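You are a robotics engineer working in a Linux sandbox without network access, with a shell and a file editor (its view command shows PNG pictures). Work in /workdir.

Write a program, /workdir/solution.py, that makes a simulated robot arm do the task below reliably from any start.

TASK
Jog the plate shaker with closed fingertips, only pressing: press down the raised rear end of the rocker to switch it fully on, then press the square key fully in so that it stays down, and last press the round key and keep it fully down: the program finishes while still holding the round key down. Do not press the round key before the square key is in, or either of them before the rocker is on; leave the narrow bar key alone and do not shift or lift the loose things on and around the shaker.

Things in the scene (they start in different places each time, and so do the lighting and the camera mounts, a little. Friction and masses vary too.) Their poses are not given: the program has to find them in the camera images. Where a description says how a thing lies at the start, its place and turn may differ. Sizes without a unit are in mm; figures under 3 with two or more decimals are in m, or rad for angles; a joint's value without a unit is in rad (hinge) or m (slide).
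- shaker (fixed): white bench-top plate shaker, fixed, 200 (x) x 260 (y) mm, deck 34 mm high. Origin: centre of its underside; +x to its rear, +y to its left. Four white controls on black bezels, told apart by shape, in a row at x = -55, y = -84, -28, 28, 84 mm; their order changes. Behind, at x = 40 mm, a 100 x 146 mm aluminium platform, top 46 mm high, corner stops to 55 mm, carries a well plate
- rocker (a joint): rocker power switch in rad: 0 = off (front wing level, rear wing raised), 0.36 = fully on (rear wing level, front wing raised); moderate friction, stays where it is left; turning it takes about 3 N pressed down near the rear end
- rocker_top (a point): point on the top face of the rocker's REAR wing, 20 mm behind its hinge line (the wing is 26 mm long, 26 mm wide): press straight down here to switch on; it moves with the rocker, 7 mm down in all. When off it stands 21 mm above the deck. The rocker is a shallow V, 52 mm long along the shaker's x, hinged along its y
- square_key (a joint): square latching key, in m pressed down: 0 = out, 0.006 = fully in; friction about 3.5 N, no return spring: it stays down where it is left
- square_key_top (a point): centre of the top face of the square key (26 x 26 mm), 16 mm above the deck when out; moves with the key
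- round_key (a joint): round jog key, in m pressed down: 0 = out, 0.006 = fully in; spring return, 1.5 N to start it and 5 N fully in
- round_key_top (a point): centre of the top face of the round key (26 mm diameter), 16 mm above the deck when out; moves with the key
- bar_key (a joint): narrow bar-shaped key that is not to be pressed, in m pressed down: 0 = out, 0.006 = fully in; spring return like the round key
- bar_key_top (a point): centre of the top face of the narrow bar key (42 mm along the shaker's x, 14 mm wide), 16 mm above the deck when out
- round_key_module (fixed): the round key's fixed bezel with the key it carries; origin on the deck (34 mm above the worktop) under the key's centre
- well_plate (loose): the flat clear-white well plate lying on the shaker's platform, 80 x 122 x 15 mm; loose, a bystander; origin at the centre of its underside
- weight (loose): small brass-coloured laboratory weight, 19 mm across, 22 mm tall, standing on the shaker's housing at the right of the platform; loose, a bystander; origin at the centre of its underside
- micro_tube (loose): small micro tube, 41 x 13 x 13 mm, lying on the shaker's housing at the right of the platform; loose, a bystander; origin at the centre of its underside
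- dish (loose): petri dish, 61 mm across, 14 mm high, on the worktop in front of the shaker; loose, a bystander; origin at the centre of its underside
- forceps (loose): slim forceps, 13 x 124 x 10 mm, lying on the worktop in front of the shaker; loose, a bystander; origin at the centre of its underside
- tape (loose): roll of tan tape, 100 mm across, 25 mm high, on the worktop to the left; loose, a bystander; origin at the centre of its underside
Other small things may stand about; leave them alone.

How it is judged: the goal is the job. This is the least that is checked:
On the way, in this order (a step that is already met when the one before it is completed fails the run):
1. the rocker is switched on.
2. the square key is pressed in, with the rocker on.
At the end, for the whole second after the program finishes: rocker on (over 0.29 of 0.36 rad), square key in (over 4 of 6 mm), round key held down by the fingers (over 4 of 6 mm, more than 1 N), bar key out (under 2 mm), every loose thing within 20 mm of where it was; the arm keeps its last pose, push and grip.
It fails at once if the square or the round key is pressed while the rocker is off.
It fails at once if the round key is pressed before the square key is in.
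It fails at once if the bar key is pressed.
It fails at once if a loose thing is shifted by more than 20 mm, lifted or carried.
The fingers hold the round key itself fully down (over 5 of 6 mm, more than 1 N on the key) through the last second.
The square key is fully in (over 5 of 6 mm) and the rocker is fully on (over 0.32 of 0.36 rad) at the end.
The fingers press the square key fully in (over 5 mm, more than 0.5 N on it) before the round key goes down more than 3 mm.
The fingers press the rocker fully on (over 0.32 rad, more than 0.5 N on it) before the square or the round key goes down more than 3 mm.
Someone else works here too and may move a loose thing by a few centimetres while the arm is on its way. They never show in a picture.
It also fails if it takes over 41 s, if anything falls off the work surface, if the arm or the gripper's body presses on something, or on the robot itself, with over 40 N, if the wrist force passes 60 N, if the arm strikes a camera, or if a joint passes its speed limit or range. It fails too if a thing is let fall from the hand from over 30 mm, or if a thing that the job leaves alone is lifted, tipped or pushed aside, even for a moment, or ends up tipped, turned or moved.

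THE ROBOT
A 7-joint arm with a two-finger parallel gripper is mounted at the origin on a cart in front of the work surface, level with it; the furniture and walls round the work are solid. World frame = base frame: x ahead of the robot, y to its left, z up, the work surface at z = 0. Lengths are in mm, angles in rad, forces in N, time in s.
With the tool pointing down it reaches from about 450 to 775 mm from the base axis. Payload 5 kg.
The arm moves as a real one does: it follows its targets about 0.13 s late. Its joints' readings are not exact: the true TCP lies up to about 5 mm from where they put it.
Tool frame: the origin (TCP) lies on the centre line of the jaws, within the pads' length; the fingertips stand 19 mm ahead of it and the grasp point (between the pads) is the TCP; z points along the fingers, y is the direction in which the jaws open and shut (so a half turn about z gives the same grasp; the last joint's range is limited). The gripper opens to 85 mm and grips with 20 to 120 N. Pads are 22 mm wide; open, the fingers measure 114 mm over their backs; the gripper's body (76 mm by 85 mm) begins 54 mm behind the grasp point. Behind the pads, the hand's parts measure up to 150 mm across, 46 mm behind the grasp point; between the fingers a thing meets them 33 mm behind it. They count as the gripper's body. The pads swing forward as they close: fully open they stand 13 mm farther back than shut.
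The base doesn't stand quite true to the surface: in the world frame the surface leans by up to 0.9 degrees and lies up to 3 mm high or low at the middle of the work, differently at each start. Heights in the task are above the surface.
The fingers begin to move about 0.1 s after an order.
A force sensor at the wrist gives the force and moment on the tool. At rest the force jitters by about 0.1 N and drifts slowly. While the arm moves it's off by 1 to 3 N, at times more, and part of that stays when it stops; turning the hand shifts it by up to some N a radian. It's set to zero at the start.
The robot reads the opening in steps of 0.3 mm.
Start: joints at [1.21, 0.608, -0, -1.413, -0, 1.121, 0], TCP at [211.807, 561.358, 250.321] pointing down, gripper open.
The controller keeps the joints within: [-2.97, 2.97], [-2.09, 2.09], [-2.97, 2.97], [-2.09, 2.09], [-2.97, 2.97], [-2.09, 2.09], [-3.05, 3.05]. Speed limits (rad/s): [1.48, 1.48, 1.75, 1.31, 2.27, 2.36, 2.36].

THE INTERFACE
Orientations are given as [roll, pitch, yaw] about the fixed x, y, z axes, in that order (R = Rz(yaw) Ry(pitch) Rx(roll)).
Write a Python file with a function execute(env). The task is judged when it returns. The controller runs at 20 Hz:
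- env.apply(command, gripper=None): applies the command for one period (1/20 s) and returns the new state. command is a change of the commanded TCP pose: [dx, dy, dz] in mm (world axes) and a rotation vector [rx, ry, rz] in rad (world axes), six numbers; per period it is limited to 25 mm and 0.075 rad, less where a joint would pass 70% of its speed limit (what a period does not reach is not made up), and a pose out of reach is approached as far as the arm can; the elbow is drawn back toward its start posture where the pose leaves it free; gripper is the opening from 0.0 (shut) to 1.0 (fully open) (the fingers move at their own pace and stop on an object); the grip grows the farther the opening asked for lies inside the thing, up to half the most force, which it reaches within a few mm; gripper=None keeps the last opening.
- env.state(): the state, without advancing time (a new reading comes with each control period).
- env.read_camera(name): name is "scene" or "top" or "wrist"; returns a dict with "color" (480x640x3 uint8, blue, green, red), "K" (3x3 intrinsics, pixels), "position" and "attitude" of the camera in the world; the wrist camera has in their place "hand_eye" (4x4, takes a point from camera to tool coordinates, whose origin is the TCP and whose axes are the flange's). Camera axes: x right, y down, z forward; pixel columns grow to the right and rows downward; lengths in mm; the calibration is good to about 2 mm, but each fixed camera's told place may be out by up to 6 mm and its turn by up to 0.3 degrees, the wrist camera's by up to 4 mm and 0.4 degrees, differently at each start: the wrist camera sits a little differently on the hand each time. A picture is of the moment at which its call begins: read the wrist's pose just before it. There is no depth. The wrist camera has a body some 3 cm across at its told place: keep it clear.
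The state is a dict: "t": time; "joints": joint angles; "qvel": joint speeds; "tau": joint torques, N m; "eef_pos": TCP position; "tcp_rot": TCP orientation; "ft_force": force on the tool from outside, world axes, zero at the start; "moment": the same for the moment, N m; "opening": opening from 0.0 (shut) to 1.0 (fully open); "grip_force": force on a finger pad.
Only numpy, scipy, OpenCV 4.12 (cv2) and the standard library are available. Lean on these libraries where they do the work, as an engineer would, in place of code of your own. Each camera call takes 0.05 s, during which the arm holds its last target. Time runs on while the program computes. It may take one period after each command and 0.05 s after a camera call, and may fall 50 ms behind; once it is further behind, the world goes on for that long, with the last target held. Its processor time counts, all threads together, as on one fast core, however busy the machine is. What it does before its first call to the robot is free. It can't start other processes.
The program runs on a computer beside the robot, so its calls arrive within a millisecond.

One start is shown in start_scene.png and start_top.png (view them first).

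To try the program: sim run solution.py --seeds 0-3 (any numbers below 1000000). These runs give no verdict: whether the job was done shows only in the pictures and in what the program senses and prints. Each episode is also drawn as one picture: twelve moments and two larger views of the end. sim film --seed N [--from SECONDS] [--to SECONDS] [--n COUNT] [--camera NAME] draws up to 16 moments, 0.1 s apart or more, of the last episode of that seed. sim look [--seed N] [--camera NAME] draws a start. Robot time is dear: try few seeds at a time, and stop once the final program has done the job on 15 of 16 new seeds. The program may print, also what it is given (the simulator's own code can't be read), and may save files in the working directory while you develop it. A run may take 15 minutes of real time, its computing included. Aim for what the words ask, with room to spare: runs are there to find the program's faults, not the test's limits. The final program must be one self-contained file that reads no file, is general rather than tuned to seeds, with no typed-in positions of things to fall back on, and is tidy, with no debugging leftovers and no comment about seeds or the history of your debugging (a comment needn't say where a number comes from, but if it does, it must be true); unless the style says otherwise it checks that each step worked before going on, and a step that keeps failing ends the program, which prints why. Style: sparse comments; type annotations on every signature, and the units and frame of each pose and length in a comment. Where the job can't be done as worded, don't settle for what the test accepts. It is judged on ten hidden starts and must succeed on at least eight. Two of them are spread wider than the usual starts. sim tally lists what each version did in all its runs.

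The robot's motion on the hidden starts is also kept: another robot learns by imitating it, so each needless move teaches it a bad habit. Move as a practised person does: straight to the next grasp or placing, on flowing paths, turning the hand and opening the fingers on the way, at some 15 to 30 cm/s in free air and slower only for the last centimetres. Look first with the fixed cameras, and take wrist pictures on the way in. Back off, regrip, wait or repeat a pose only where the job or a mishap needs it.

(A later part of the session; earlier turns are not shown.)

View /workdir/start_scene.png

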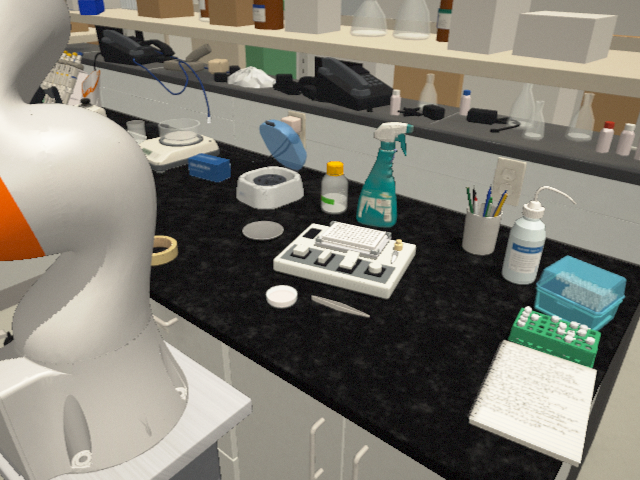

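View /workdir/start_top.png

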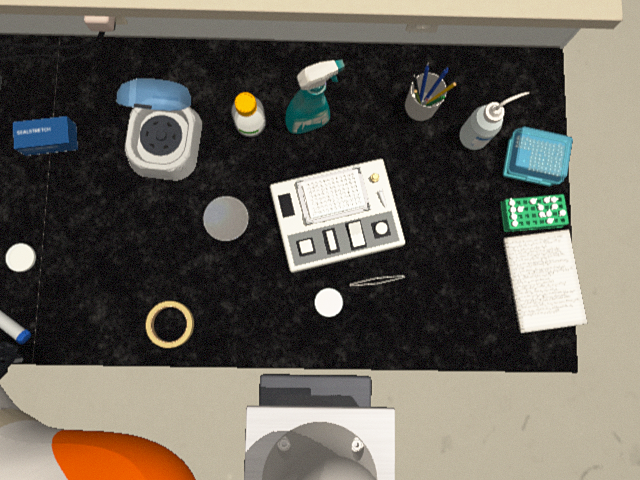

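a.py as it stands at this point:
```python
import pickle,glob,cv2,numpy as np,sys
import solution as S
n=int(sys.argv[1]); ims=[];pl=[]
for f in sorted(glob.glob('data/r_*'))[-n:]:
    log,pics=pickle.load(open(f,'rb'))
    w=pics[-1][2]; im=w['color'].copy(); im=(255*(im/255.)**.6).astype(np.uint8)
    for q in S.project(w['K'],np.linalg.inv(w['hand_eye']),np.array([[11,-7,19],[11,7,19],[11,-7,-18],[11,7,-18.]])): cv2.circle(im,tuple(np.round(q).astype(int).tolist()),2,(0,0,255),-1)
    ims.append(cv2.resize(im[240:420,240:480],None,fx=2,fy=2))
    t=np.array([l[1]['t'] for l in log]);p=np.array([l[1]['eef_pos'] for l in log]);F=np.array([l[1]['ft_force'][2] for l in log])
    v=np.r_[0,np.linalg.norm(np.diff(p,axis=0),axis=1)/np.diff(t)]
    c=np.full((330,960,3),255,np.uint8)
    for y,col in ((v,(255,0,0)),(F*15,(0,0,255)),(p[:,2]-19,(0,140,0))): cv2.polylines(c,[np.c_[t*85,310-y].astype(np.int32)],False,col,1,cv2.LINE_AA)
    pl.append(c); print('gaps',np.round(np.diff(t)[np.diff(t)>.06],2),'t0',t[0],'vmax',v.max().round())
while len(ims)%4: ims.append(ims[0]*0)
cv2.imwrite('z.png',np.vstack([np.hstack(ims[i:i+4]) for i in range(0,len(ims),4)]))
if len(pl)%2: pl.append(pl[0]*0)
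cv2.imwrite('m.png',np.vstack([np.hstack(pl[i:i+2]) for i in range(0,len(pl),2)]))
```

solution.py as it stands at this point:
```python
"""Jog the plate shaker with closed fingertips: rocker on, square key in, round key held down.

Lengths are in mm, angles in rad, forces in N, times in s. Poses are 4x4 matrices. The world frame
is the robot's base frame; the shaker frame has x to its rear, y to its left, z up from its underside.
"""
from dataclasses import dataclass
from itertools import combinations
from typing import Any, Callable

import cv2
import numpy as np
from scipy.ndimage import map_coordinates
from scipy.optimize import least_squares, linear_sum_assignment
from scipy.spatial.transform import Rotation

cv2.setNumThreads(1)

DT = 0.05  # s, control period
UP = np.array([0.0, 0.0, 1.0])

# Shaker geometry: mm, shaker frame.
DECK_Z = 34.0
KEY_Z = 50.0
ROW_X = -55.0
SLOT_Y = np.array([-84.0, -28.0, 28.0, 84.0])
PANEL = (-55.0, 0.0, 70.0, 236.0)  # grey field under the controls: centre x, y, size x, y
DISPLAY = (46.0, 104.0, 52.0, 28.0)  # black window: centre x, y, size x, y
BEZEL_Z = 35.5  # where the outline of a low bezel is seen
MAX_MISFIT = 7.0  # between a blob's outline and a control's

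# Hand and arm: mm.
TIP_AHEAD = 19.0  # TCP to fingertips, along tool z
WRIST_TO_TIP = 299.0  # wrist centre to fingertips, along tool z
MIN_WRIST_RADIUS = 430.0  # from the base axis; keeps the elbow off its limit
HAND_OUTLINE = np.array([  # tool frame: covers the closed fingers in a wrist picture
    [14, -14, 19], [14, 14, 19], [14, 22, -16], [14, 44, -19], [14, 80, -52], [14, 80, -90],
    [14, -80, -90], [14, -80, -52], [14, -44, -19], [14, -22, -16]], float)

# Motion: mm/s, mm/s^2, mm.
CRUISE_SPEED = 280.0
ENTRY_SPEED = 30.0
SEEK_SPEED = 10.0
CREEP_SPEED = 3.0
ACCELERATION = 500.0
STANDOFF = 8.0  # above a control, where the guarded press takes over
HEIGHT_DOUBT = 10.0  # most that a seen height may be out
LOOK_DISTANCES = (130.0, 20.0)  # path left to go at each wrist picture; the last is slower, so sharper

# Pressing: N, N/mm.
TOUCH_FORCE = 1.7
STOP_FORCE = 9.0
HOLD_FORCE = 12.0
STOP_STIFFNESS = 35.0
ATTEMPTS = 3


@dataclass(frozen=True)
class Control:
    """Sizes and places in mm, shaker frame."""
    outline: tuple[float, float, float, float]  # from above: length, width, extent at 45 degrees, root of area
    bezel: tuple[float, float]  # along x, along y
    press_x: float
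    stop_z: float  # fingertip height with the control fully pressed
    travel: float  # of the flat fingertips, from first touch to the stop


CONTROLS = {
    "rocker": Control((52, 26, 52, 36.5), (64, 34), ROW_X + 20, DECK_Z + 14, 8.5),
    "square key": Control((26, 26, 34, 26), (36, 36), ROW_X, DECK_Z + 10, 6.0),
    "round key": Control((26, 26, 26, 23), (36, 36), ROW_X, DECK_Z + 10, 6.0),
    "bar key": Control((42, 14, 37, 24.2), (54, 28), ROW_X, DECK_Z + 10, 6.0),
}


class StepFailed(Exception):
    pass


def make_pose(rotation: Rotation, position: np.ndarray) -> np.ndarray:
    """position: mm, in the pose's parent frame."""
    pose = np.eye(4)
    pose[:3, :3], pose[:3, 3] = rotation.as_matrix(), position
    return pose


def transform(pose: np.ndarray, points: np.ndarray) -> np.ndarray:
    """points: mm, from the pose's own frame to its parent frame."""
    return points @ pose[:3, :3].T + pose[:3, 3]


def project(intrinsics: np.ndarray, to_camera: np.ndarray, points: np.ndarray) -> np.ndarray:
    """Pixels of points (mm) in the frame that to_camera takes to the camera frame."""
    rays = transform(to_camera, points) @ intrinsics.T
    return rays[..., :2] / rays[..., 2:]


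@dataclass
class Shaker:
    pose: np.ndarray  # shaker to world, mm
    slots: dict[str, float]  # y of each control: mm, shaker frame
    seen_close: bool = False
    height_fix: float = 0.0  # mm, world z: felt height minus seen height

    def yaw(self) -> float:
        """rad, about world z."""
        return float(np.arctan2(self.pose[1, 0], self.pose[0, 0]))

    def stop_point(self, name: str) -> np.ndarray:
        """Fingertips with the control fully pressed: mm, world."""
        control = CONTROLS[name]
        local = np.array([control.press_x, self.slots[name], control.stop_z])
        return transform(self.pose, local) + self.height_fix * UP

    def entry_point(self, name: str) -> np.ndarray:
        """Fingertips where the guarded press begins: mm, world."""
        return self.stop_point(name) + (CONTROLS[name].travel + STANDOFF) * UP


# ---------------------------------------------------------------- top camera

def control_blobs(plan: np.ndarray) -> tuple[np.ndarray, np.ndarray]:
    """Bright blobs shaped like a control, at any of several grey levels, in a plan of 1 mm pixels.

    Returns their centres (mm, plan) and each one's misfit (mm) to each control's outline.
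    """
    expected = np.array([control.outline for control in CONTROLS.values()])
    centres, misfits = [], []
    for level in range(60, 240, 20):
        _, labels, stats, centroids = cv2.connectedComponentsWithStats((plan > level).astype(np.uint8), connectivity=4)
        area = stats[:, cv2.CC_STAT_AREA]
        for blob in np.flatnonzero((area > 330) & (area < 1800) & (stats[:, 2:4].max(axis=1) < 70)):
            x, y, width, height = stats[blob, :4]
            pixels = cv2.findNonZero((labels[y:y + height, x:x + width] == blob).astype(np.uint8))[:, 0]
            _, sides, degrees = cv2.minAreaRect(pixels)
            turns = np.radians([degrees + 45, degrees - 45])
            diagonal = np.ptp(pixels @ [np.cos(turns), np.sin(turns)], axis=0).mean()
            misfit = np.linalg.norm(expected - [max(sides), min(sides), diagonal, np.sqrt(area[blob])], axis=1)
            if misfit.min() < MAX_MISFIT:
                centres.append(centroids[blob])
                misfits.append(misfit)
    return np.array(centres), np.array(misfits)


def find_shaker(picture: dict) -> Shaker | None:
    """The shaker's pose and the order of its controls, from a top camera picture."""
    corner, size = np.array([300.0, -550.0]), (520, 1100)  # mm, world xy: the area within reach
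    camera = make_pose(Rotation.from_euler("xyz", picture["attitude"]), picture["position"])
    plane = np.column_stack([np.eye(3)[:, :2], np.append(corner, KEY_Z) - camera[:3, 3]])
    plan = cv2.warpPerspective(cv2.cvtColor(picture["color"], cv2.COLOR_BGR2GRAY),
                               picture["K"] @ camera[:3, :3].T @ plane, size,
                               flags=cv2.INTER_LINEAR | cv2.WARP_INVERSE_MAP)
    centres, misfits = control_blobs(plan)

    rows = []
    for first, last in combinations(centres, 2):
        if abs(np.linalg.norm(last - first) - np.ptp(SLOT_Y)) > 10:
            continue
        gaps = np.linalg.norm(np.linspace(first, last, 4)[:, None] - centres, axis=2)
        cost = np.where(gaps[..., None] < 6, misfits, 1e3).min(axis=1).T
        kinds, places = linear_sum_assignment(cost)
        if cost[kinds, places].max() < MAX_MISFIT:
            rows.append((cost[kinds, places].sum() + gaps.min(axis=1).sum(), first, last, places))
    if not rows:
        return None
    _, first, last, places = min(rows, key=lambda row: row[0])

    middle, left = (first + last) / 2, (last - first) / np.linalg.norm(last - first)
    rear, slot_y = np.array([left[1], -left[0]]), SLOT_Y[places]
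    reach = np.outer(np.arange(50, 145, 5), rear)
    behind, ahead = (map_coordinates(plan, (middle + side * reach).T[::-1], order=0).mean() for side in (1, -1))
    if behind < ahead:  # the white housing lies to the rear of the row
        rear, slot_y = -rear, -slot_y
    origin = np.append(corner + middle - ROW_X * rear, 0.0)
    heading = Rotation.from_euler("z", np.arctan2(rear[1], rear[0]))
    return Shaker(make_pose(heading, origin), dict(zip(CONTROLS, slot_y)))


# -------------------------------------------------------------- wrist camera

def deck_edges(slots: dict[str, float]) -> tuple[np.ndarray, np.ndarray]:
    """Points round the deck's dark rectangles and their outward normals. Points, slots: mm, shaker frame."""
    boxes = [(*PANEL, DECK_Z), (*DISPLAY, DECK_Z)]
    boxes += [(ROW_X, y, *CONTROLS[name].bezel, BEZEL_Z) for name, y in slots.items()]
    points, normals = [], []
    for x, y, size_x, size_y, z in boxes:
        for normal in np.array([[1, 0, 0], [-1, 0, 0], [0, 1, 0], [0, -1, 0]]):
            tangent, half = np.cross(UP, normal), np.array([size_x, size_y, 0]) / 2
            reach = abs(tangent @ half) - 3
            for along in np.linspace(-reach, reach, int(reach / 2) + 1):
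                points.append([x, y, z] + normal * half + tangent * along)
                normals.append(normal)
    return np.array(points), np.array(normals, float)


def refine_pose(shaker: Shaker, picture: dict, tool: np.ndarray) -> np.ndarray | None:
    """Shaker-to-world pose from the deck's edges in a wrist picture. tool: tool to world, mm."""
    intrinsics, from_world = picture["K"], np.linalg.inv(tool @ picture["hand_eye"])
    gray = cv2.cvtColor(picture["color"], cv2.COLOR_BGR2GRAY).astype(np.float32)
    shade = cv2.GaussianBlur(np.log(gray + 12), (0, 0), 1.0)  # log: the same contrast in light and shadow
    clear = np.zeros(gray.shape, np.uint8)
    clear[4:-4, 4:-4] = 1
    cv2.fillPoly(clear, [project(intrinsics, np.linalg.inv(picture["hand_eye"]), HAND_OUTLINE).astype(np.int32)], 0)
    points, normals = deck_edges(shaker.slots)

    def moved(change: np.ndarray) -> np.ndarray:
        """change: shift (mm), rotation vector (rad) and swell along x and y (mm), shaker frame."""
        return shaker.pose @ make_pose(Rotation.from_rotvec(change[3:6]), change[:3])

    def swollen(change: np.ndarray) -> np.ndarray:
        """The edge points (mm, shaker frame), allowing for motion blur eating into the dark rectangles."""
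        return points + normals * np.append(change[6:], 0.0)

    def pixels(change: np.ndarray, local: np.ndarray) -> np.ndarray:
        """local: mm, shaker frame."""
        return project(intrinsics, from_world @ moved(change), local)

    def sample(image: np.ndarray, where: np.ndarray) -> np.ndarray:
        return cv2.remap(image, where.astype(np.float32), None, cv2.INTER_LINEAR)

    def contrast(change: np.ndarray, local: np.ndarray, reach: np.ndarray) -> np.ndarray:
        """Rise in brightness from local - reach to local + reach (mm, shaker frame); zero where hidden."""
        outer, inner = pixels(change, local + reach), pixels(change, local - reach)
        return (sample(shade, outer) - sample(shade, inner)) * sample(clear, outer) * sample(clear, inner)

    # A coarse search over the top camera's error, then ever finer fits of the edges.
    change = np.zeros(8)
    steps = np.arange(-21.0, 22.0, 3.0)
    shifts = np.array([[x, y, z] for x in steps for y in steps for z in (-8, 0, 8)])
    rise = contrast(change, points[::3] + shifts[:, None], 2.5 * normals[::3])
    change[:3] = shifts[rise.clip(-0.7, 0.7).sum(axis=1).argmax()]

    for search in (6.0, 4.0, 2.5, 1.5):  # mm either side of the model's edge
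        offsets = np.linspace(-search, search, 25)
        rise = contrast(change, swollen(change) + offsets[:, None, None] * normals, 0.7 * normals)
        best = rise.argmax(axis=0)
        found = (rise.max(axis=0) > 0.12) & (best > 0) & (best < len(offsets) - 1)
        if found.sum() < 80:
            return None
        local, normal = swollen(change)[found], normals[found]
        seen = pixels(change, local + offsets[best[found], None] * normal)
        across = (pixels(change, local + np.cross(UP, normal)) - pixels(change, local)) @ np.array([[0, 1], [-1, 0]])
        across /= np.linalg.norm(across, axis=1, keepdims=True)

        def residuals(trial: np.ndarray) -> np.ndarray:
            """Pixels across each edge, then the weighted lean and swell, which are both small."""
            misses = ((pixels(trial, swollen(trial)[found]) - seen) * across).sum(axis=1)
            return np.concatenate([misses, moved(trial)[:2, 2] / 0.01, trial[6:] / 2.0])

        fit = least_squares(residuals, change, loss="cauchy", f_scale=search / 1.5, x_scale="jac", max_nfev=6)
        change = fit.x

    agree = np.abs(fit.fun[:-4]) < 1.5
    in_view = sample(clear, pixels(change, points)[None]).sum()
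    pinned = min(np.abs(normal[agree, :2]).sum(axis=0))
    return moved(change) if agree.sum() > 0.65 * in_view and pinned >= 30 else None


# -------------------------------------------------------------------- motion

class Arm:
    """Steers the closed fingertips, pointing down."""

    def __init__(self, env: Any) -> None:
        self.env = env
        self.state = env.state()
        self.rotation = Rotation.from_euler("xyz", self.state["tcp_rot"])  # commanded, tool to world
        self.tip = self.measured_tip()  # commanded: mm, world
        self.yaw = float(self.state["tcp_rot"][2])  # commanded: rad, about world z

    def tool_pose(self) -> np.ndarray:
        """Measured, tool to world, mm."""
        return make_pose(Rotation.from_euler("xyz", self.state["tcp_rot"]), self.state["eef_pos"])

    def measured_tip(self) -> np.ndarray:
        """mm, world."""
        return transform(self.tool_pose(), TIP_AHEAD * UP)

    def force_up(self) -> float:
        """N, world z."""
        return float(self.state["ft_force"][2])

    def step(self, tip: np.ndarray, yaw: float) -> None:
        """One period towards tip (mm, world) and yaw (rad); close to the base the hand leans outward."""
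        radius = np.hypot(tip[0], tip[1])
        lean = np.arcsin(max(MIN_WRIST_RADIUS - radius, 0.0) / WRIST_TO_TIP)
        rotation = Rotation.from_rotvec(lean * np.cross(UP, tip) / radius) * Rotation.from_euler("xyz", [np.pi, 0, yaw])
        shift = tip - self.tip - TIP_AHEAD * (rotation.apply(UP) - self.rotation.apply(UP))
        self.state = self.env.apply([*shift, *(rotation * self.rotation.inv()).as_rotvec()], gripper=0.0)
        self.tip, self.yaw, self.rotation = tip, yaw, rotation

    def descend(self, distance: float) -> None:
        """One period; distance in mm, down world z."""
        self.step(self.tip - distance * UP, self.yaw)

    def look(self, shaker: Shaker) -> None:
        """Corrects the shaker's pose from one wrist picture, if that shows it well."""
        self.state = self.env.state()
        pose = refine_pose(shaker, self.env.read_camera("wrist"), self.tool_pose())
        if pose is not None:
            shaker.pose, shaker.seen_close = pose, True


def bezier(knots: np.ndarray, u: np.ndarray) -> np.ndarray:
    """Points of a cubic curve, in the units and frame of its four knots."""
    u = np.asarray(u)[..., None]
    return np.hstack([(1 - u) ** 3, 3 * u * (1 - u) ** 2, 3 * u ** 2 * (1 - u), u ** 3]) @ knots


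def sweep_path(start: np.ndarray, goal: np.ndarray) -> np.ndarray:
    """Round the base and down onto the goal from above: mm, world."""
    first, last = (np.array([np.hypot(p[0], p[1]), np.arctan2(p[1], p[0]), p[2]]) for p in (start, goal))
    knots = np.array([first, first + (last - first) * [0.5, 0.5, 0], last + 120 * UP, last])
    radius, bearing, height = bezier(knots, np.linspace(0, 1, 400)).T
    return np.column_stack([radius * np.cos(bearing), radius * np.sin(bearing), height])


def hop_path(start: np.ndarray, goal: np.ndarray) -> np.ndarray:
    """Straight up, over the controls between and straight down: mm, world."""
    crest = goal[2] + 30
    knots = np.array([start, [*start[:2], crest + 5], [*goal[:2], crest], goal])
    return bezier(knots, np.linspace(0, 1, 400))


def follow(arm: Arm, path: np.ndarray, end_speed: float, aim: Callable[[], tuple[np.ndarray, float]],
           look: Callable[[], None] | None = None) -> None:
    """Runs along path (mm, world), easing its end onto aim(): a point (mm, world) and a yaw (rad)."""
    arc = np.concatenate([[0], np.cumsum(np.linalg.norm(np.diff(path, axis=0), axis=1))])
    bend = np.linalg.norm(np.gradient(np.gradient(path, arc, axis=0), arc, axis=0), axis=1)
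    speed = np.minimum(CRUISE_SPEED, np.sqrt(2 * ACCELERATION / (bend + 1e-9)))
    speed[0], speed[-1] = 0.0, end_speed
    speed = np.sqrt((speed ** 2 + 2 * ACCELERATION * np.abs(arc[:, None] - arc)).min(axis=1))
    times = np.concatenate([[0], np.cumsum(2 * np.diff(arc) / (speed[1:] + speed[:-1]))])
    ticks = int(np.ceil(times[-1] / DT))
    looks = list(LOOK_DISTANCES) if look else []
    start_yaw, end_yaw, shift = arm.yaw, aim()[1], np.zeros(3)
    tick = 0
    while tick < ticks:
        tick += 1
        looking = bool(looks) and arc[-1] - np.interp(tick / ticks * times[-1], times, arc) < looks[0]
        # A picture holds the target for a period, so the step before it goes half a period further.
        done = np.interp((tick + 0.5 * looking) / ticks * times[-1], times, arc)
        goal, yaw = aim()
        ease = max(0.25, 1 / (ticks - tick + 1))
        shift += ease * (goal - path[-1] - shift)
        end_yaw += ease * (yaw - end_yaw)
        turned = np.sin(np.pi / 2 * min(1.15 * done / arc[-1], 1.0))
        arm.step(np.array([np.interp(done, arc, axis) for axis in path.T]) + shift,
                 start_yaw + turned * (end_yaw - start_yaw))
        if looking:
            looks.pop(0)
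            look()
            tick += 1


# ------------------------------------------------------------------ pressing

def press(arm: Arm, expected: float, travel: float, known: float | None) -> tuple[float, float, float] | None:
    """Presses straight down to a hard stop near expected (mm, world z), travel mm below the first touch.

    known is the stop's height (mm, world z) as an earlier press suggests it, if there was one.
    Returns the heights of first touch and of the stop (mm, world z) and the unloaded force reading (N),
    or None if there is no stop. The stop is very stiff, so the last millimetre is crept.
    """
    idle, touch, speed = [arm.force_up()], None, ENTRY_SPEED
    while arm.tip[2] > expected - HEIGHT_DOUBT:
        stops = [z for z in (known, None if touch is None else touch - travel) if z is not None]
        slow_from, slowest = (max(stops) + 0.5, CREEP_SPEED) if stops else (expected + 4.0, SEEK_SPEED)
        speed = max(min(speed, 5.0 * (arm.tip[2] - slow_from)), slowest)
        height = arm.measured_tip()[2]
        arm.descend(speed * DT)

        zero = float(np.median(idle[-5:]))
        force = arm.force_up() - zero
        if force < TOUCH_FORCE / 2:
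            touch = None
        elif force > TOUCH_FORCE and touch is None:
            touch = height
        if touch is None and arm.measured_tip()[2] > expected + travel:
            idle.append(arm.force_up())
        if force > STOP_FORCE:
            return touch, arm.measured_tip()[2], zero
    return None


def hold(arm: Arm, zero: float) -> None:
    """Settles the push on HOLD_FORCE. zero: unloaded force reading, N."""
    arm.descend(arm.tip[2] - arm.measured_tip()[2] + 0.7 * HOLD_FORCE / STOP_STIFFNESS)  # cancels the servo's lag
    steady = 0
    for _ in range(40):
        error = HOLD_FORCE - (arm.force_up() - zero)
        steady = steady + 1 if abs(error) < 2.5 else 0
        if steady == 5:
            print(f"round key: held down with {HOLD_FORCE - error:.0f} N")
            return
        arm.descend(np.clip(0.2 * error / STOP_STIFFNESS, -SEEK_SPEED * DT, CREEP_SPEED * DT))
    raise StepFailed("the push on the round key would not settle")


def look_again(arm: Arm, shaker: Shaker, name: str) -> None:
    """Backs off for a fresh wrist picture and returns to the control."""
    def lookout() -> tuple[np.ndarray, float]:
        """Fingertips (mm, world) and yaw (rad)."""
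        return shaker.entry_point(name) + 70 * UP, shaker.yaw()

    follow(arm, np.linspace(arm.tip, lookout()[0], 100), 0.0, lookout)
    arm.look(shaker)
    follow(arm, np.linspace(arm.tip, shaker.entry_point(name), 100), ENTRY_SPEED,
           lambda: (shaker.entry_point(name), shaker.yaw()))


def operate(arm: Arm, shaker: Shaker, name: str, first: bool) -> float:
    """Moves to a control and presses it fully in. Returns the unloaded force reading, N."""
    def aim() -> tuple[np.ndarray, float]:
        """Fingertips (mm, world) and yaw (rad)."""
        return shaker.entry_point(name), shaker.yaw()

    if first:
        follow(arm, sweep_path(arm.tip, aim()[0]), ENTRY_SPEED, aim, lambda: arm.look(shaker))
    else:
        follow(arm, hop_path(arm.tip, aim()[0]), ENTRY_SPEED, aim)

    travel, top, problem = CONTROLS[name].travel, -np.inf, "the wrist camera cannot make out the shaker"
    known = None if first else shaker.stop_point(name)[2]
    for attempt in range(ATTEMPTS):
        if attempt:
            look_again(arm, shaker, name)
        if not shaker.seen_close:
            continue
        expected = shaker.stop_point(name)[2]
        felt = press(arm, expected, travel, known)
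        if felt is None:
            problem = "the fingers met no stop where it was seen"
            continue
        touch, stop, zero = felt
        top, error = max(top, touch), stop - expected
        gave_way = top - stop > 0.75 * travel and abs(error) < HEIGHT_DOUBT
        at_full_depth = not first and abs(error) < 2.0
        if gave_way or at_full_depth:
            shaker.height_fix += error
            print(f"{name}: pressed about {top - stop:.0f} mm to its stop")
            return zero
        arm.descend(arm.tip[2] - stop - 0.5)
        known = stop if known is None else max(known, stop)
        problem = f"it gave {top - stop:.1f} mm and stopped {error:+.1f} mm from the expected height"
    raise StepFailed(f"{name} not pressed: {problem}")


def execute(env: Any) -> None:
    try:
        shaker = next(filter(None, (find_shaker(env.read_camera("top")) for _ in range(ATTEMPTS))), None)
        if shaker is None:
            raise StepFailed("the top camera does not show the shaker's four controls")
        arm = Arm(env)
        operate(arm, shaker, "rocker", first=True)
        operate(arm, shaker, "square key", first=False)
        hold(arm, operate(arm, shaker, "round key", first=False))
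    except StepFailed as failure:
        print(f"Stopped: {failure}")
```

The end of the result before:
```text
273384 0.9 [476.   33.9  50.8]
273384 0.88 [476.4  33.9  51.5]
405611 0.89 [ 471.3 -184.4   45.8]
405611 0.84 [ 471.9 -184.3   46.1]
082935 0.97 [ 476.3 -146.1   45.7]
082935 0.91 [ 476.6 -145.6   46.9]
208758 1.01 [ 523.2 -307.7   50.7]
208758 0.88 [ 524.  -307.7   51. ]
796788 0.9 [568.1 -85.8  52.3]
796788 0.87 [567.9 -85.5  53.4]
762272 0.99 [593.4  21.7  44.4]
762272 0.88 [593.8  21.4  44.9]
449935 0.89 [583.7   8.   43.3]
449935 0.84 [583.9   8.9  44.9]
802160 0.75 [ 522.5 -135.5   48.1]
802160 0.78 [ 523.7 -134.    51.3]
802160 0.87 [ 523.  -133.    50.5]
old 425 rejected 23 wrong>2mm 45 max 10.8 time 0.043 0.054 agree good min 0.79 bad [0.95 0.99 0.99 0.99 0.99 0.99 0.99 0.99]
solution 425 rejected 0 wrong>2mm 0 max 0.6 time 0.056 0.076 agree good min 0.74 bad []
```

```bash
cd /workdir; sed -i 's/height_felt/known/g' tail.py; sed 's/^    return moved(change) if agree/    print("  agree %.2f pinned %d" % (agree.sum()\/in_view, pinned))\n&/' solution.py | cat - tail.py > dev.py; sim run dev.py --seeds 5011; cat >> dev.py <<'E'
_p2,_n=press,[0]
def press(arm,e,t,k):
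    _n[0]+=1; r=_p2(arm,e,t,k)
    if _n[0]==1: sh_=r; return (r[0],r[1],r[2])
    return r
_op=operate
def operate(arm,sh,name,first):
    if first:
        global HEIGHT_DOUBT,press
        inner=press
        def once(arm,e,t,k):
            global press,HEIGHT_DOUBT
            r=inner(arm,e,t,k); HEIGHT_DOUBT=0.0
            def again(*a):
                global HEIGHT_DOUBT,press
                HEIGHT_DOUBT=10.0; press=inner; return inner(*a)
            press=again; return r
        press=once
    return _op(arm,sh,name,first)
E
sim run dev.py --seeds 149; python3 a.py 2
```

View /workdir/m.png

```text
seed 5011: ran (12.35 s)
  peaks (forces smoothed over 0.04 s; joint_speed as a share of its limit): {'wrist_N': 14.23, 'joint_speed': 0.39}
  printed:
      agree 0.77 pinned 93
      look z 176 [-1.3  0.7  1.2]
      agree 0.77 pinned 52
      look z 117 [0.8 0.7 0.7]
      t 5.35 touch 58.3 stop 49.6 stop-expected -0.3 zero 0.3 F 13.0 xyerr [ 0.4 -0.1]
    rocker: pressed about 9 mm to its stop
      t 7.70 touch 51.7 stop 44.9 stop-expected +0.3 zero 0.5 F 9.5 xyerr [ 0.1 -0. ]
    square key: pressed about 7 mm to its stop
      t 9.75 touch 51.0 stop 45.3 stop-expected -0.1 zero 0.4 F 9.9 xyerr [ 0. -0.]
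    round key: pressed about 6 mm to its stop
    round key: held down with 11 N
    end t 10.0 F [-3.6  0.7 11.1] maxjoint [1.21 0.77 0.25 1.78 0.18 1.12 0.27]
    last second Fz [11.2 11.2 11.4 11.2 11.6]
seed 5011 drawn, picture: /workdir/pics/film_28_5011.png
1 run
seed 149: ran (16.9 s)
  peaks (forces smoothed over 0.04 s; joint_speed as a share of its limit): {'wrist_N': 15.4, 'joint_speed': 0.38}
  printed:
      agree 0.93 pinned 67
      look z 168 [8.1 3.8 0.7]
      agree 0.86 pinned 56
      look z 115 [ 0.2 -0.2 -0.5]
      t 6.50 touch 53.5 stop 44.7 stop-expected -3.5 zero -0.3 F 9.0 xyerr [ 0.4 -0.1]
      agree 0.88 pinned 89
      look z 149 [0.  0.5 0.5]
      t 9.55 touch 45.0 stop 44.7 stop-expected -4.0 zero -0.1 F 11.2 xyerr [ 0. -0.]
    rocker: pressed about 9 mm to its stop
      t 12.15 touch 48.8 stop 41.4 stop-expected -0.3 zero 0.1 F 12.3 xyerr [0. 0.]
    square key: pressed about 7 mm to its stop
      t 14.20 touch 47.7 stop 41.9 stop-expected -0.1 zero 0.4 F 11.7 xyerr [ 0. -0.]
    round key: pressed about 6 mm to its stop
    round key: held down with 12 N
    end t 14.55 F [-4.3  0.1 12.4] maxjoint [1.21 0.84 0.22 1.87 0.15 1.12 0.71]
    last second Fz [12.4 12.3 12.2 12.2 12.2]
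seed 149 drawn, picture: /workdir/pics/film_29_149.png
1 run
gaps [0.1 0.1] t0 0.1 vmax 282.0
gaps [0.1 0.1 0.1] t0 0.1 vmax 282.0
```

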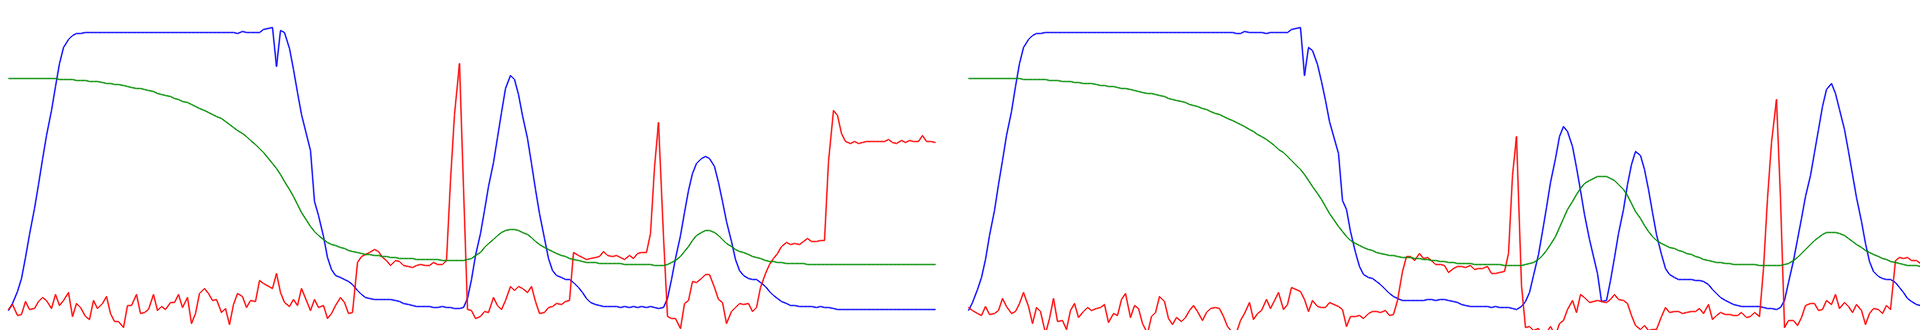

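```bash
cd /workdir; (sim run solution.py --seeds 7000-7007; sim run solution.py --seeds 7008-7015) | grep -v drawn | tr -d '\n' | sed -e 's/seed /\nseed /g' -e 's/peaks ([^)]*)//g' -e 's/pressed about //g' -e 's/ to its stop//g' -e 's/  */ /g'; echo; python3 - <<'E'
import cv2,glob,numpy as np
ims=[cv2.imread(glob.glob(f'pics/film_*_{s}.png')[0]) for s in range(7000,7016)]
g=lambda L:np.vstack([np.hstack(L[i:i+4]) for i in range(0,16,4)])
cv2.imwrite('m.png',g([cv2.resize(i[675:,:600],(480,360),interpolation=cv2.INTER_AREA) for i in ims]))
E
sim tally | tail -4; sed -n '/^def refine_pose/,$p' solution.py
```

View /workdir/m.png

```text

seed 7000: ran (11.05 s) : {'wrist_N': 15.14, 'joint_speed': 0.36} printed: rocker: 9 mm square key: 7 mm round key: 6 mm round key: held down with 11 N
seed 7001: ran (11.15 s) : {'wrist_N': 17.09, 'joint_speed': 0.41} printed: rocker: 9 mm square key: 7 mm round key: 6 mm round key: held down with 12 N
seed 7002: ran (10.65 s) : {'wrist_N': 16.79, 'joint_speed': 0.38} printed: rocker: 9 mm square key: 7 mm round key: 7 mm round key: held down with 12 N
seed 7003: ran (12.25 s) : {'wrist_N': 13.24, 'joint_speed': 0.37} printed: rocker: 9 mm square key: 7 mm round key: 6 mm round key: held down with 10 N
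seed 7004: ran (11.4 s) : {'wrist_N': 15.96, 'joint_speed': 0.4} printed: rocker: 9 mm square key: 7 mm round key: 6 mm round key: held down with 12 N
seed 7005: ran (11.0 s) : {'wrist_N': 14.85, 'joint_speed': 0.37} printed: rocker: 10 mm square key: 7 mm round key: 4 mm round key: held down with 11 N
seed 7006: ran (10.95 s) : {'wrist_N': 13.69, 'joint_speed': 0.36} printed: rocker: 9 mm square key: 6 mm round key: 6 mm round key: held down with 11 N
seed 7007: ran (11.55 s) : {'wrist_N': 15.94, 'joint_speed': 0.4} printed: rocker: 10 mm square key: 7 mm round key: 7 mm round key: held down with 12 N8 run
seed 7008: ran (11.45 s) : {'wrist_N': 14.3, 'joint_speed': 0.39} printed: rocker: 9 mm square key: 7 mm round key: 6 mm round key: held down with 12 N
seed 7009: ran (11.85 s) : {'wrist_N': 13.9, 'joint_speed': 0.41} printed: rocker: 9 mm square key: 7 mm round key: 6 mm round key: held down with 12 N
seed 7010: ran (10.65 s) : {'wrist_N': 12.64, 'joint_speed': 0.41} printed: rocker: 10 mm square key: 7 mm round key: 5 mm round key: held down with 11 N
seed 7011: ran (11.0 s) : {'wrist_N': 13.73, 'joint_speed': 0.37} printed: rocker: 9 mm square key: 7 mm round key: 6 mm round key: held down with 12 N
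seed 7012: ran (11.9 s) : {'wrist_N': 13.1, 'joint_speed': 0.51} printed: rocker: 9 mm square key: 7 mm round key: 7 mm round key: held down with 10 N
seed 7013: ran (10.7 s) : {'wrist_N': 13.35, 'joint_speed': 0.39} printed: rocker: 9 mm square key: 7 mm round key: 6 mm round key: held down with 11 N
seed 7014: ran (11.0 s) : {'wrist_N': 13.92, 'joint_speed': 0.42} printed: rocker: 9 mm square key: 7 mm round key: 6 mm round key: held down with 12 N
seed 7015: ran (11.8 s) : {'wrist_N': 14.83, 'joint_speed': 0.4} printed: rocker: 9 mm square key: 7 mm round key: 7 mm round key: held down with 11 N8 run
version 7, dev.py: 1 runs, on seeds 5011; peak wrist force 37 N, highest fall 0 mm, largest shift of a thing to be left alone 0 mm
version 8, dev.py: 1 runs, on seeds 5011; peak wrist force 14 N, highest fall 0 mm, largest shift of a thing to be left alone 0 mm
version 9, dev.py: 1 runs, on seeds 149; peak wrist force 15 N, highest fall 0 mm, largest shift of a thing to be left alone 0 mm
version 10, solution.py as it stands: 16 runs, on seeds 7000-7015; peak wrist force 17 N, highest fall 0 mm, largest shift of a thing to be left alone 0 mm
def refine_pose(shaker: Shaker, picture: dict, tool: np.ndarray) -> np.ndarray | None:
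    """Shaker-to-world pose from the deck's edges in a wrist picture. tool: tool to world, mm."""
    intrinsics, from_world = picture["K"], np.linalg.inv(tool @ picture["hand_eye"])
    gray = cv2.cvtColor(picture["color"], cv2.COLOR_BGR2GRAY).astype(np.float32)
    shade = cv2.GaussianBlur(np.log(gray + 12), (0, 0), 1.0)  # log: the same contrast in light and shadow
    clear = np.zeros(gray.shape, np.uint8)
    clear[4:-4, 4:-4] = 1
    cv2.fillPoly(clear, [project(intrinsics, np.linalg.inv(picture["hand_eye"]), HAND_OUTLINE).astype(np.int32)], 0)
    points, normals = deck_edges(shaker.slots)

    def moved(change: np.ndarray) -> np.ndarray:
        """change: shift (mm), rotation vector (rad) and swell along x and y (mm), shaker frame."""
        return shaker.pose @ make_pose(Rotation.from_rotvec(change[3:6]), change[:3])

    def swollen(change: np.ndarray) -> np.ndarray:
        """The edge points (mm, shaker frame), allowing for motion blur eating into the dark rectangles."""
        return points + normals * np.append(change[6:], 0.0)

    def pixels(change: np.ndarray, local: np.ndarray) -> np.ndarray:
        """local: mm, shaker frame."""
        return project(intrinsics, from_world @ moved(change), local)

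    def sample(image: np.ndarray, where: np.ndarray) -> np.ndarray:
        return cv2.remap(image, where.astype(np.float32), None, cv2.INTER_LINEAR)

    def contrast(change: np.ndarray, local: np.ndarray, reach: np.ndarray) -> np.ndarray:
        """Rise in brightness from local - reach to local + reach (mm, shaker frame); zero where hidden."""
        outer, inner = pixels(change, local + reach), pixels(change, local - reach)
        return (sample(shade, outer) - sample(shade, inner)) * sample(clear, outer) * sample(clear, inner)

    # A coarse search over the top camera's error, then ever finer fits of the edges.
    change = np.zeros(8)
    steps = np.arange(-21.0, 22.0, 3.0)
    shifts = np.array([[x, y, z] for x in steps for y in steps for z in (-8, 0, 8)])
    rise = contrast(change, points[::3] + shifts[:, None], 2.5 * normals[::3])
    change[:3] = shifts[rise.clip(-0.7, 0.7).sum(axis=1).argmax()]

    for search in (6.0, 4.0, 2.5, 1.5):  # mm either side of the model's edge
        offsets = np.linspace(-search, search, 25)
        rise = contrast(change, swollen(change) + offsets[:, None, None] * normals, 0.7 * normals)
        best = rise.argmax(axis=0)
        found = (rise.max(axis=0) > 0.12) & (best > 0) & (best < len(offsets) - 1)
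        if found.sum() < 80:
            return None
        local, normal = swollen(change)[found], normals[found]
        seen = pixels(change, local + offsets[best[found], None] * normal)
        across = (pixels(change, local + np.cross(UP, normal)) - pixels(change, local)) @ np.array([[0, 1], [-1, 0]])
        across /= np.linalg.norm(across, axis=1, keepdims=True)

        def residuals(trial: np.ndarray) -> np.ndarray:
            """Pixels across each edge, then the weighted lean and swell, which are both small."""
            misses = ((pixels(trial, swollen(trial)[found]) - seen) * across).sum(axis=1)
            return np.concatenate([misses, moved(trial)[:2, 2] / 0.01, trial[6:] / 2.0])

        fit = least_squares(residuals, change, loss="cauchy", f_scale=search / 1.5, x_scale="jac", max_nfev=6)
        change = fit.x

    agree = np.abs(fit.fun[:-4]) < 1.5
    in_view = sample(clear, pixels(change, points)[None]).sum()
    pinned = min(np.abs(normal[agree, :2]).sum(axis=0))
    return moved(change) if agree.sum() > 0.65 * in_view and pinned >= 30 else None


# -------------------------------------------------------------------- motion

class Arm:
    """Steers the closed fingertips, pointing down."""

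    def __init__(self, env: Any) -> None:
        self.env = env
        self.state = env.state()
        self.rotation = Rotation.from_euler("xyz", self.state["tcp_rot"])  # commanded, tool to world
        self.tip = self.measured_tip()  # commanded: mm, world
        self.yaw = float(self.state["tcp_rot"][2])  # commanded: rad, about world z

    def tool_pose(self) -> np.ndarray:
        """Measured, tool to world, mm."""
        return make_pose(Rotation.from_euler("xyz", self.state["tcp_rot"]), self.state["eef_pos"])

    def measured_tip(self) -> np.ndarray:
        """mm, world."""
        return transform(self.tool_pose(), TIP_AHEAD * UP)

    def force_up(self) -> float:
        """N, world z."""
        return float(self.state["ft_force"][2])

    def step(self, tip: np.ndarray, yaw: float) -> None:
        """One period towards tip (mm, world) and yaw (rad); close to the base the hand leans outward."""
        radius = np.hypot(tip[0], tip[1])
        lean = np.arcsin(max(MIN_WRIST_RADIUS - radius, 0.0) / WRIST_TO_TIP)
        rotation = Rotation.from_rotvec(lean * np.cross(UP, tip) / radius) * Rotation.from_euler("xyz", [np.pi, 0, yaw])
        shift = tip - self.tip - TIP_AHEAD * (rotation.apply(UP) - self.rotation.apply(UP))
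        self.state = self.env.apply([*shift, *(rotation * self.rotation.inv()).as_rotvec()], gripper=0.0)
        self.tip, self.yaw, self.rotation = tip, yaw, rotation

    def descend(self, distance: float) -> None:
        """One period; distance in mm, down world z."""
        self.step(self.tip - distance * UP, self.yaw)

    def look(self, shaker: Shaker) -> None:
        """Corrects the shaker's pose from one wrist picture, if that shows it well."""
        self.state = self.env.state()
        pose = refine_pose(shaker, self.env.read_camera("wrist"), self.tool_pose())
        if pose is not None:
            shaker.pose, shaker.seen_close = pose, True


def bezier(knots: np.ndarray, u: np.ndarray) -> np.ndarray:
    """Points of a cubic curve, in the units and frame of its four knots."""
    u = np.asarray(u)[..., None]
    return np.hstack([(1 - u) ** 3, 3 * u * (1 - u) ** 2, 3 * u ** 2 * (1 - u), u ** 3]) @ knots


def sweep_path(start: np.ndarray, goal: np.ndarray) -> np.ndarray:
    """Round the base and down onto the goal from above: mm, world."""
    first, last = (np.array([np.hypot(p[0], p[1]), np.arctan2(p[1], p[0]), p[2]]) for p in (start, goal))
    knots = np.array([first, first + (last - first) * [0.5, 0.5, 0], last + 120 * UP, last])
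    radius, bearing, height = bezier(knots, np.linspace(0, 1, 400)).T
    return np.column_stack([radius * np.cos(bearing), radius * np.sin(bearing), height])


def hop_path(start: np.ndarray, goal: np.ndarray) -> np.ndarray:
    """Straight up, over the controls between and straight down: mm, world."""
    crest = goal[2] + 30
    knots = np.array([start, [*start[:2], crest + 5], [*goal[:2], crest], goal])
    return bezier(knots, np.linspace(0, 1, 400))


def follow(arm: Arm, path: np.ndarray, end_speed: float, aim: Callable[[], tuple[np.ndarray, float]],
           look: Callable[[], None] | None = None) -> None:
    """Runs along path (mm, world), easing its end onto aim(): a point (mm, world) and a yaw (rad)."""
    arc = np.concatenate([[0], np.cumsum(np.linalg.norm(np.diff(path, axis=0), axis=1))])
    bend = np.linalg.norm(np.gradient(np.gradient(path, arc, axis=0), arc, axis=0), axis=1)
    speed = np.minimum(CRUISE_SPEED, np.sqrt(2 * ACCELERATION / (bend + 1e-9)))
    speed[0], speed[-1] = 0.0, end_speed
    speed = np.sqrt((speed ** 2 + 2 * ACCELERATION * np.abs(arc[:, None] - arc)).min(axis=1))
    times = np.concatenate([[0], np.cumsum(2 * np.diff(arc) / (speed[1:] + speed[:-1]))])
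    ticks = int(np.ceil(times[-1] / DT))
    looks = list(LOOK_DISTANCES) if look else []
    start_yaw, end_yaw, shift = arm.yaw, aim()[1], np.zeros(3)
    tick = 0
    while tick < ticks:
        tick += 1
        looking = bool(looks) and arc[-1] - np.interp(tick / ticks * times[-1], times, arc) < looks[0]
        # A picture holds the target for a period, so the step before it goes half a period further.
        done = np.interp((tick + 0.5 * looking) / ticks * times[-1], times, arc)
        goal, yaw = aim()
        ease = max(0.25, 1 / (ticks - tick + 1))
        shift += ease * (goal - path[-1] - shift)
        end_yaw += ease * (yaw - end_yaw)
        turned = np.sin(np.pi / 2 * min(1.15 * done / arc[-1], 1.0))
        arm.step(np.array([np.interp(done, arc, axis) for axis in path.T]) + shift,
                 start_yaw + turned * (end_yaw - start_yaw))
        if looking:
            looks.pop(0)
            look()
            tick += 1


# ------------------------------------------------------------------ pressing

def press(arm: Arm, expected: float, travel: float, known: float | None) -> tuple[float, float, float] | None:
    """Presses straight down to a hard stop near expected (mm, world z), travel mm below the first touch.

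    known is the stop's height (mm, world z) as an earlier press suggests it, if there was one.
    Returns the heights of first touch and of the stop (mm, world z) and the unloaded force reading (N),
    or None if there is no stop. The stop is very stiff, so the last millimetre is crept.
    """
    idle, touch, speed = [arm.force_up()], None, ENTRY_SPEED
    while arm.tip[2] > expected - HEIGHT_DOUBT:
        stops = [z for z in (known, None if touch is None else touch - travel) if z is not None]
        slow_from, slowest = (max(stops) + 0.5, CREEP_SPEED) if stops else (expected + 4.0, SEEK_SPEED)
        speed = max(min(speed, 5.0 * (arm.tip[2] - slow_from)), slowest)
        height = arm.measured_tip()[2]
        arm.descend(speed * DT)

        zero = float(np.median(idle[-5:]))
        force = arm.force_up() - zero
        if force < TOUCH_FORCE / 2:
            touch = None
        elif force > TOUCH_FORCE and touch is None:
            touch = height
        if touch is None and arm.measured_tip()[2] > expected + travel:
            idle.append(arm.force_up())
        if force > STOP_FORCE:
            return touch, arm.measured_tip()[2], zero
    return None


def hold(arm: Arm, zero: float) -> None:
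    """Settles the push on HOLD_FORCE. zero: unloaded force reading, N."""
    arm.descend(arm.tip[2] - arm.measured_tip()[2] + 0.7 * HOLD_FORCE / STOP_STIFFNESS)  # cancels the servo's lag
    steady = 0
    for _ in range(40):
        error = HOLD_FORCE - (arm.force_up() - zero)
        steady = steady + 1 if abs(error) < 2.5 else 0
        if steady == 5:
            print(f"round key: held down with {HOLD_FORCE - error:.0f} N")
            return
        arm.descend(np.clip(0.2 * error / STOP_STIFFNESS, -SEEK_SPEED * DT, CREEP_SPEED * DT))
    raise StepFailed("the push on the round key would not settle")


def look_again(arm: Arm, shaker: Shaker, name: str) -> None:
    """Backs off for a fresh wrist picture and returns to the control."""
    def lookout() -> tuple[np.ndarray, float]:
        """Fingertips (mm, world) and yaw (rad)."""
        return shaker.entry_point(name) + 70 * UP, shaker.yaw()

    follow(arm, np.linspace(arm.tip, lookout()[0], 100), 0.0, lookout)
    arm.look(shaker)
    follow(arm, np.linspace(arm.tip, shaker.entry_point(name), 100), ENTRY_SPEED,
           lambda: (shaker.entry_point(name), shaker.yaw()))


def operate(arm: Arm, shaker: Shaker, name: str, first: bool) -> float:
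    """Moves to a control and presses it fully in. Returns the unloaded force reading, N."""
    def aim() -> tuple[np.ndarray, float]:
        """Fingertips (mm, world) and yaw (rad)."""
        return shaker.entry_point(name), shaker.yaw()

    if first:
        follow(arm, sweep_path(arm.tip, aim()[0]), ENTRY_SPEED, aim, lambda: arm.look(shaker))
    else:
        follow(arm, hop_path(arm.tip, aim()[0]), ENTRY_SPEED, aim)

    travel, top, problem = CONTROLS[name].travel, -np.inf, "the wrist camera cannot make out the shaker"
    known = None if first else shaker.stop_point(name)[2]
    for attempt in range(ATTEMPTS):
        if attempt:
            look_again(arm, shaker, name)
        if not shaker.seen_close:
            continue
        expected = shaker.stop_point(name)[2]
        felt = press(arm, expected, travel, known)
        if felt is None:
            problem = "the fingers met no stop where it was seen"
            continue
        touch, stop, zero = felt
        top, error = max(top, touch), stop - expected
        gave_way = top - stop > 0.75 * travel and abs(error) < HEIGHT_DOUBT
        at_full_depth = not first and abs(error) < 2.0
        if gave_way or at_full_depth:
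            shaker.height_fix += error
            print(f"{name}: pressed about {top - stop:.0f} mm to its stop")
            return zero
        arm.descend(arm.tip[2] - stop - 0.5)
        known = stop if known is None else max(known, stop)
        problem = f"it gave {top - stop:.1f} mm and stopped {error:+.1f} mm from the expected height"
    raise StepFailed(f"{name} not pressed: {problem}")


def execute(env: Any) -> None:
    try:
        shaker = next(filter(None, (find_shaker(env.read_camera("top")) for _ in range(ATTEMPTS))), None)
        if shaker is None:
            raise StepFailed("the top camera does not show the shaker's four controls")
        arm = Arm(env)
        operate(arm, shaker, "rocker", first=True)
        operate(arm, shaker, "square key", first=False)
        hold(arm, operate(arm, shaker, "round key", first=False))
    except StepFailed as failure:
        print(f"Stopped: {failure}")
```

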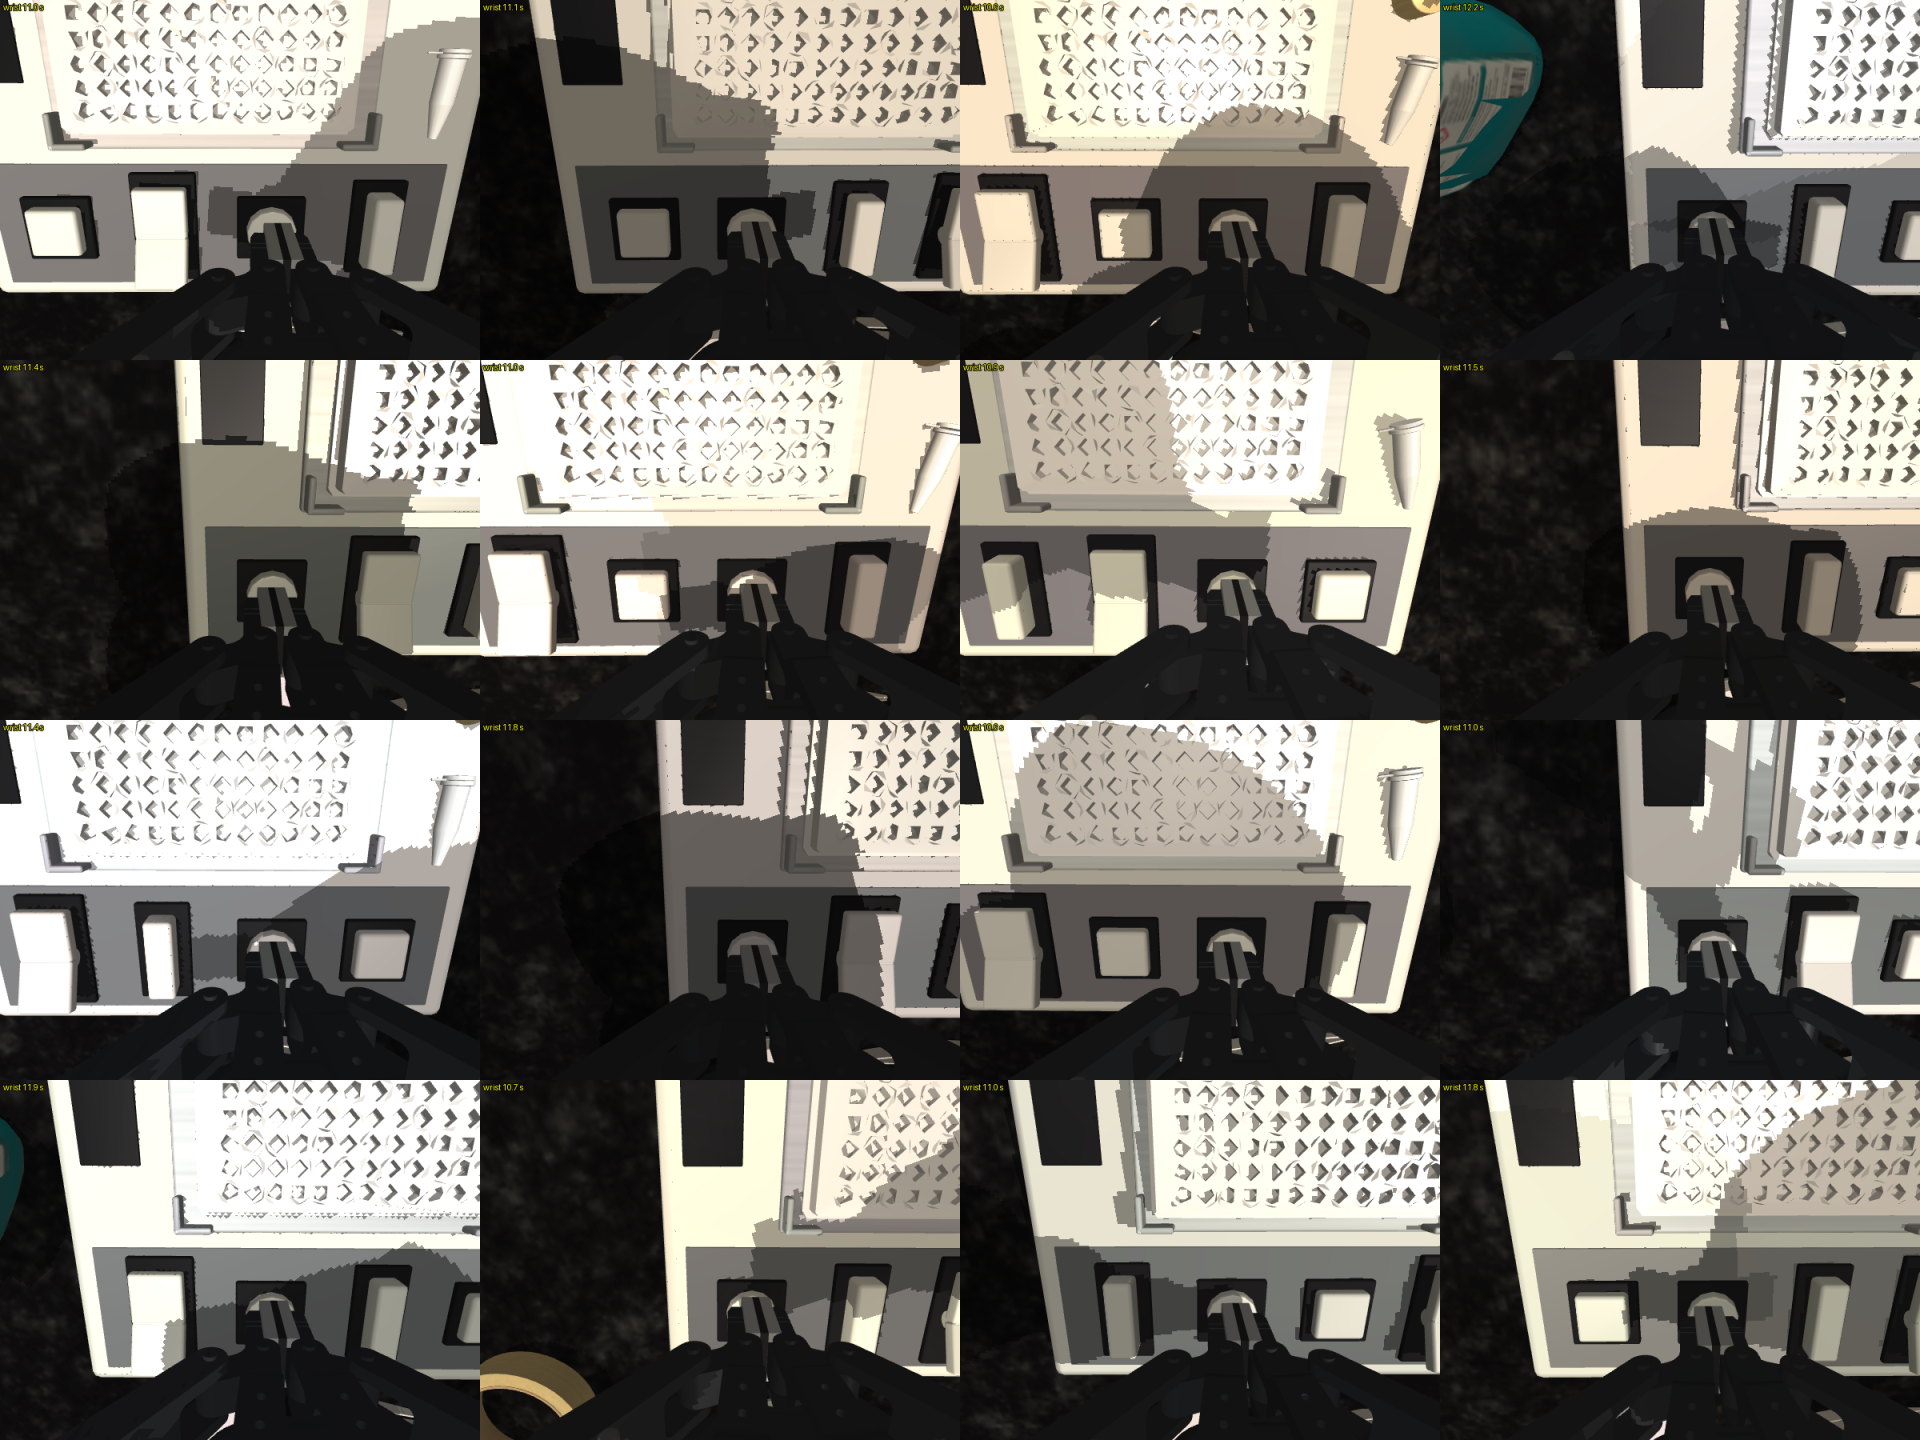

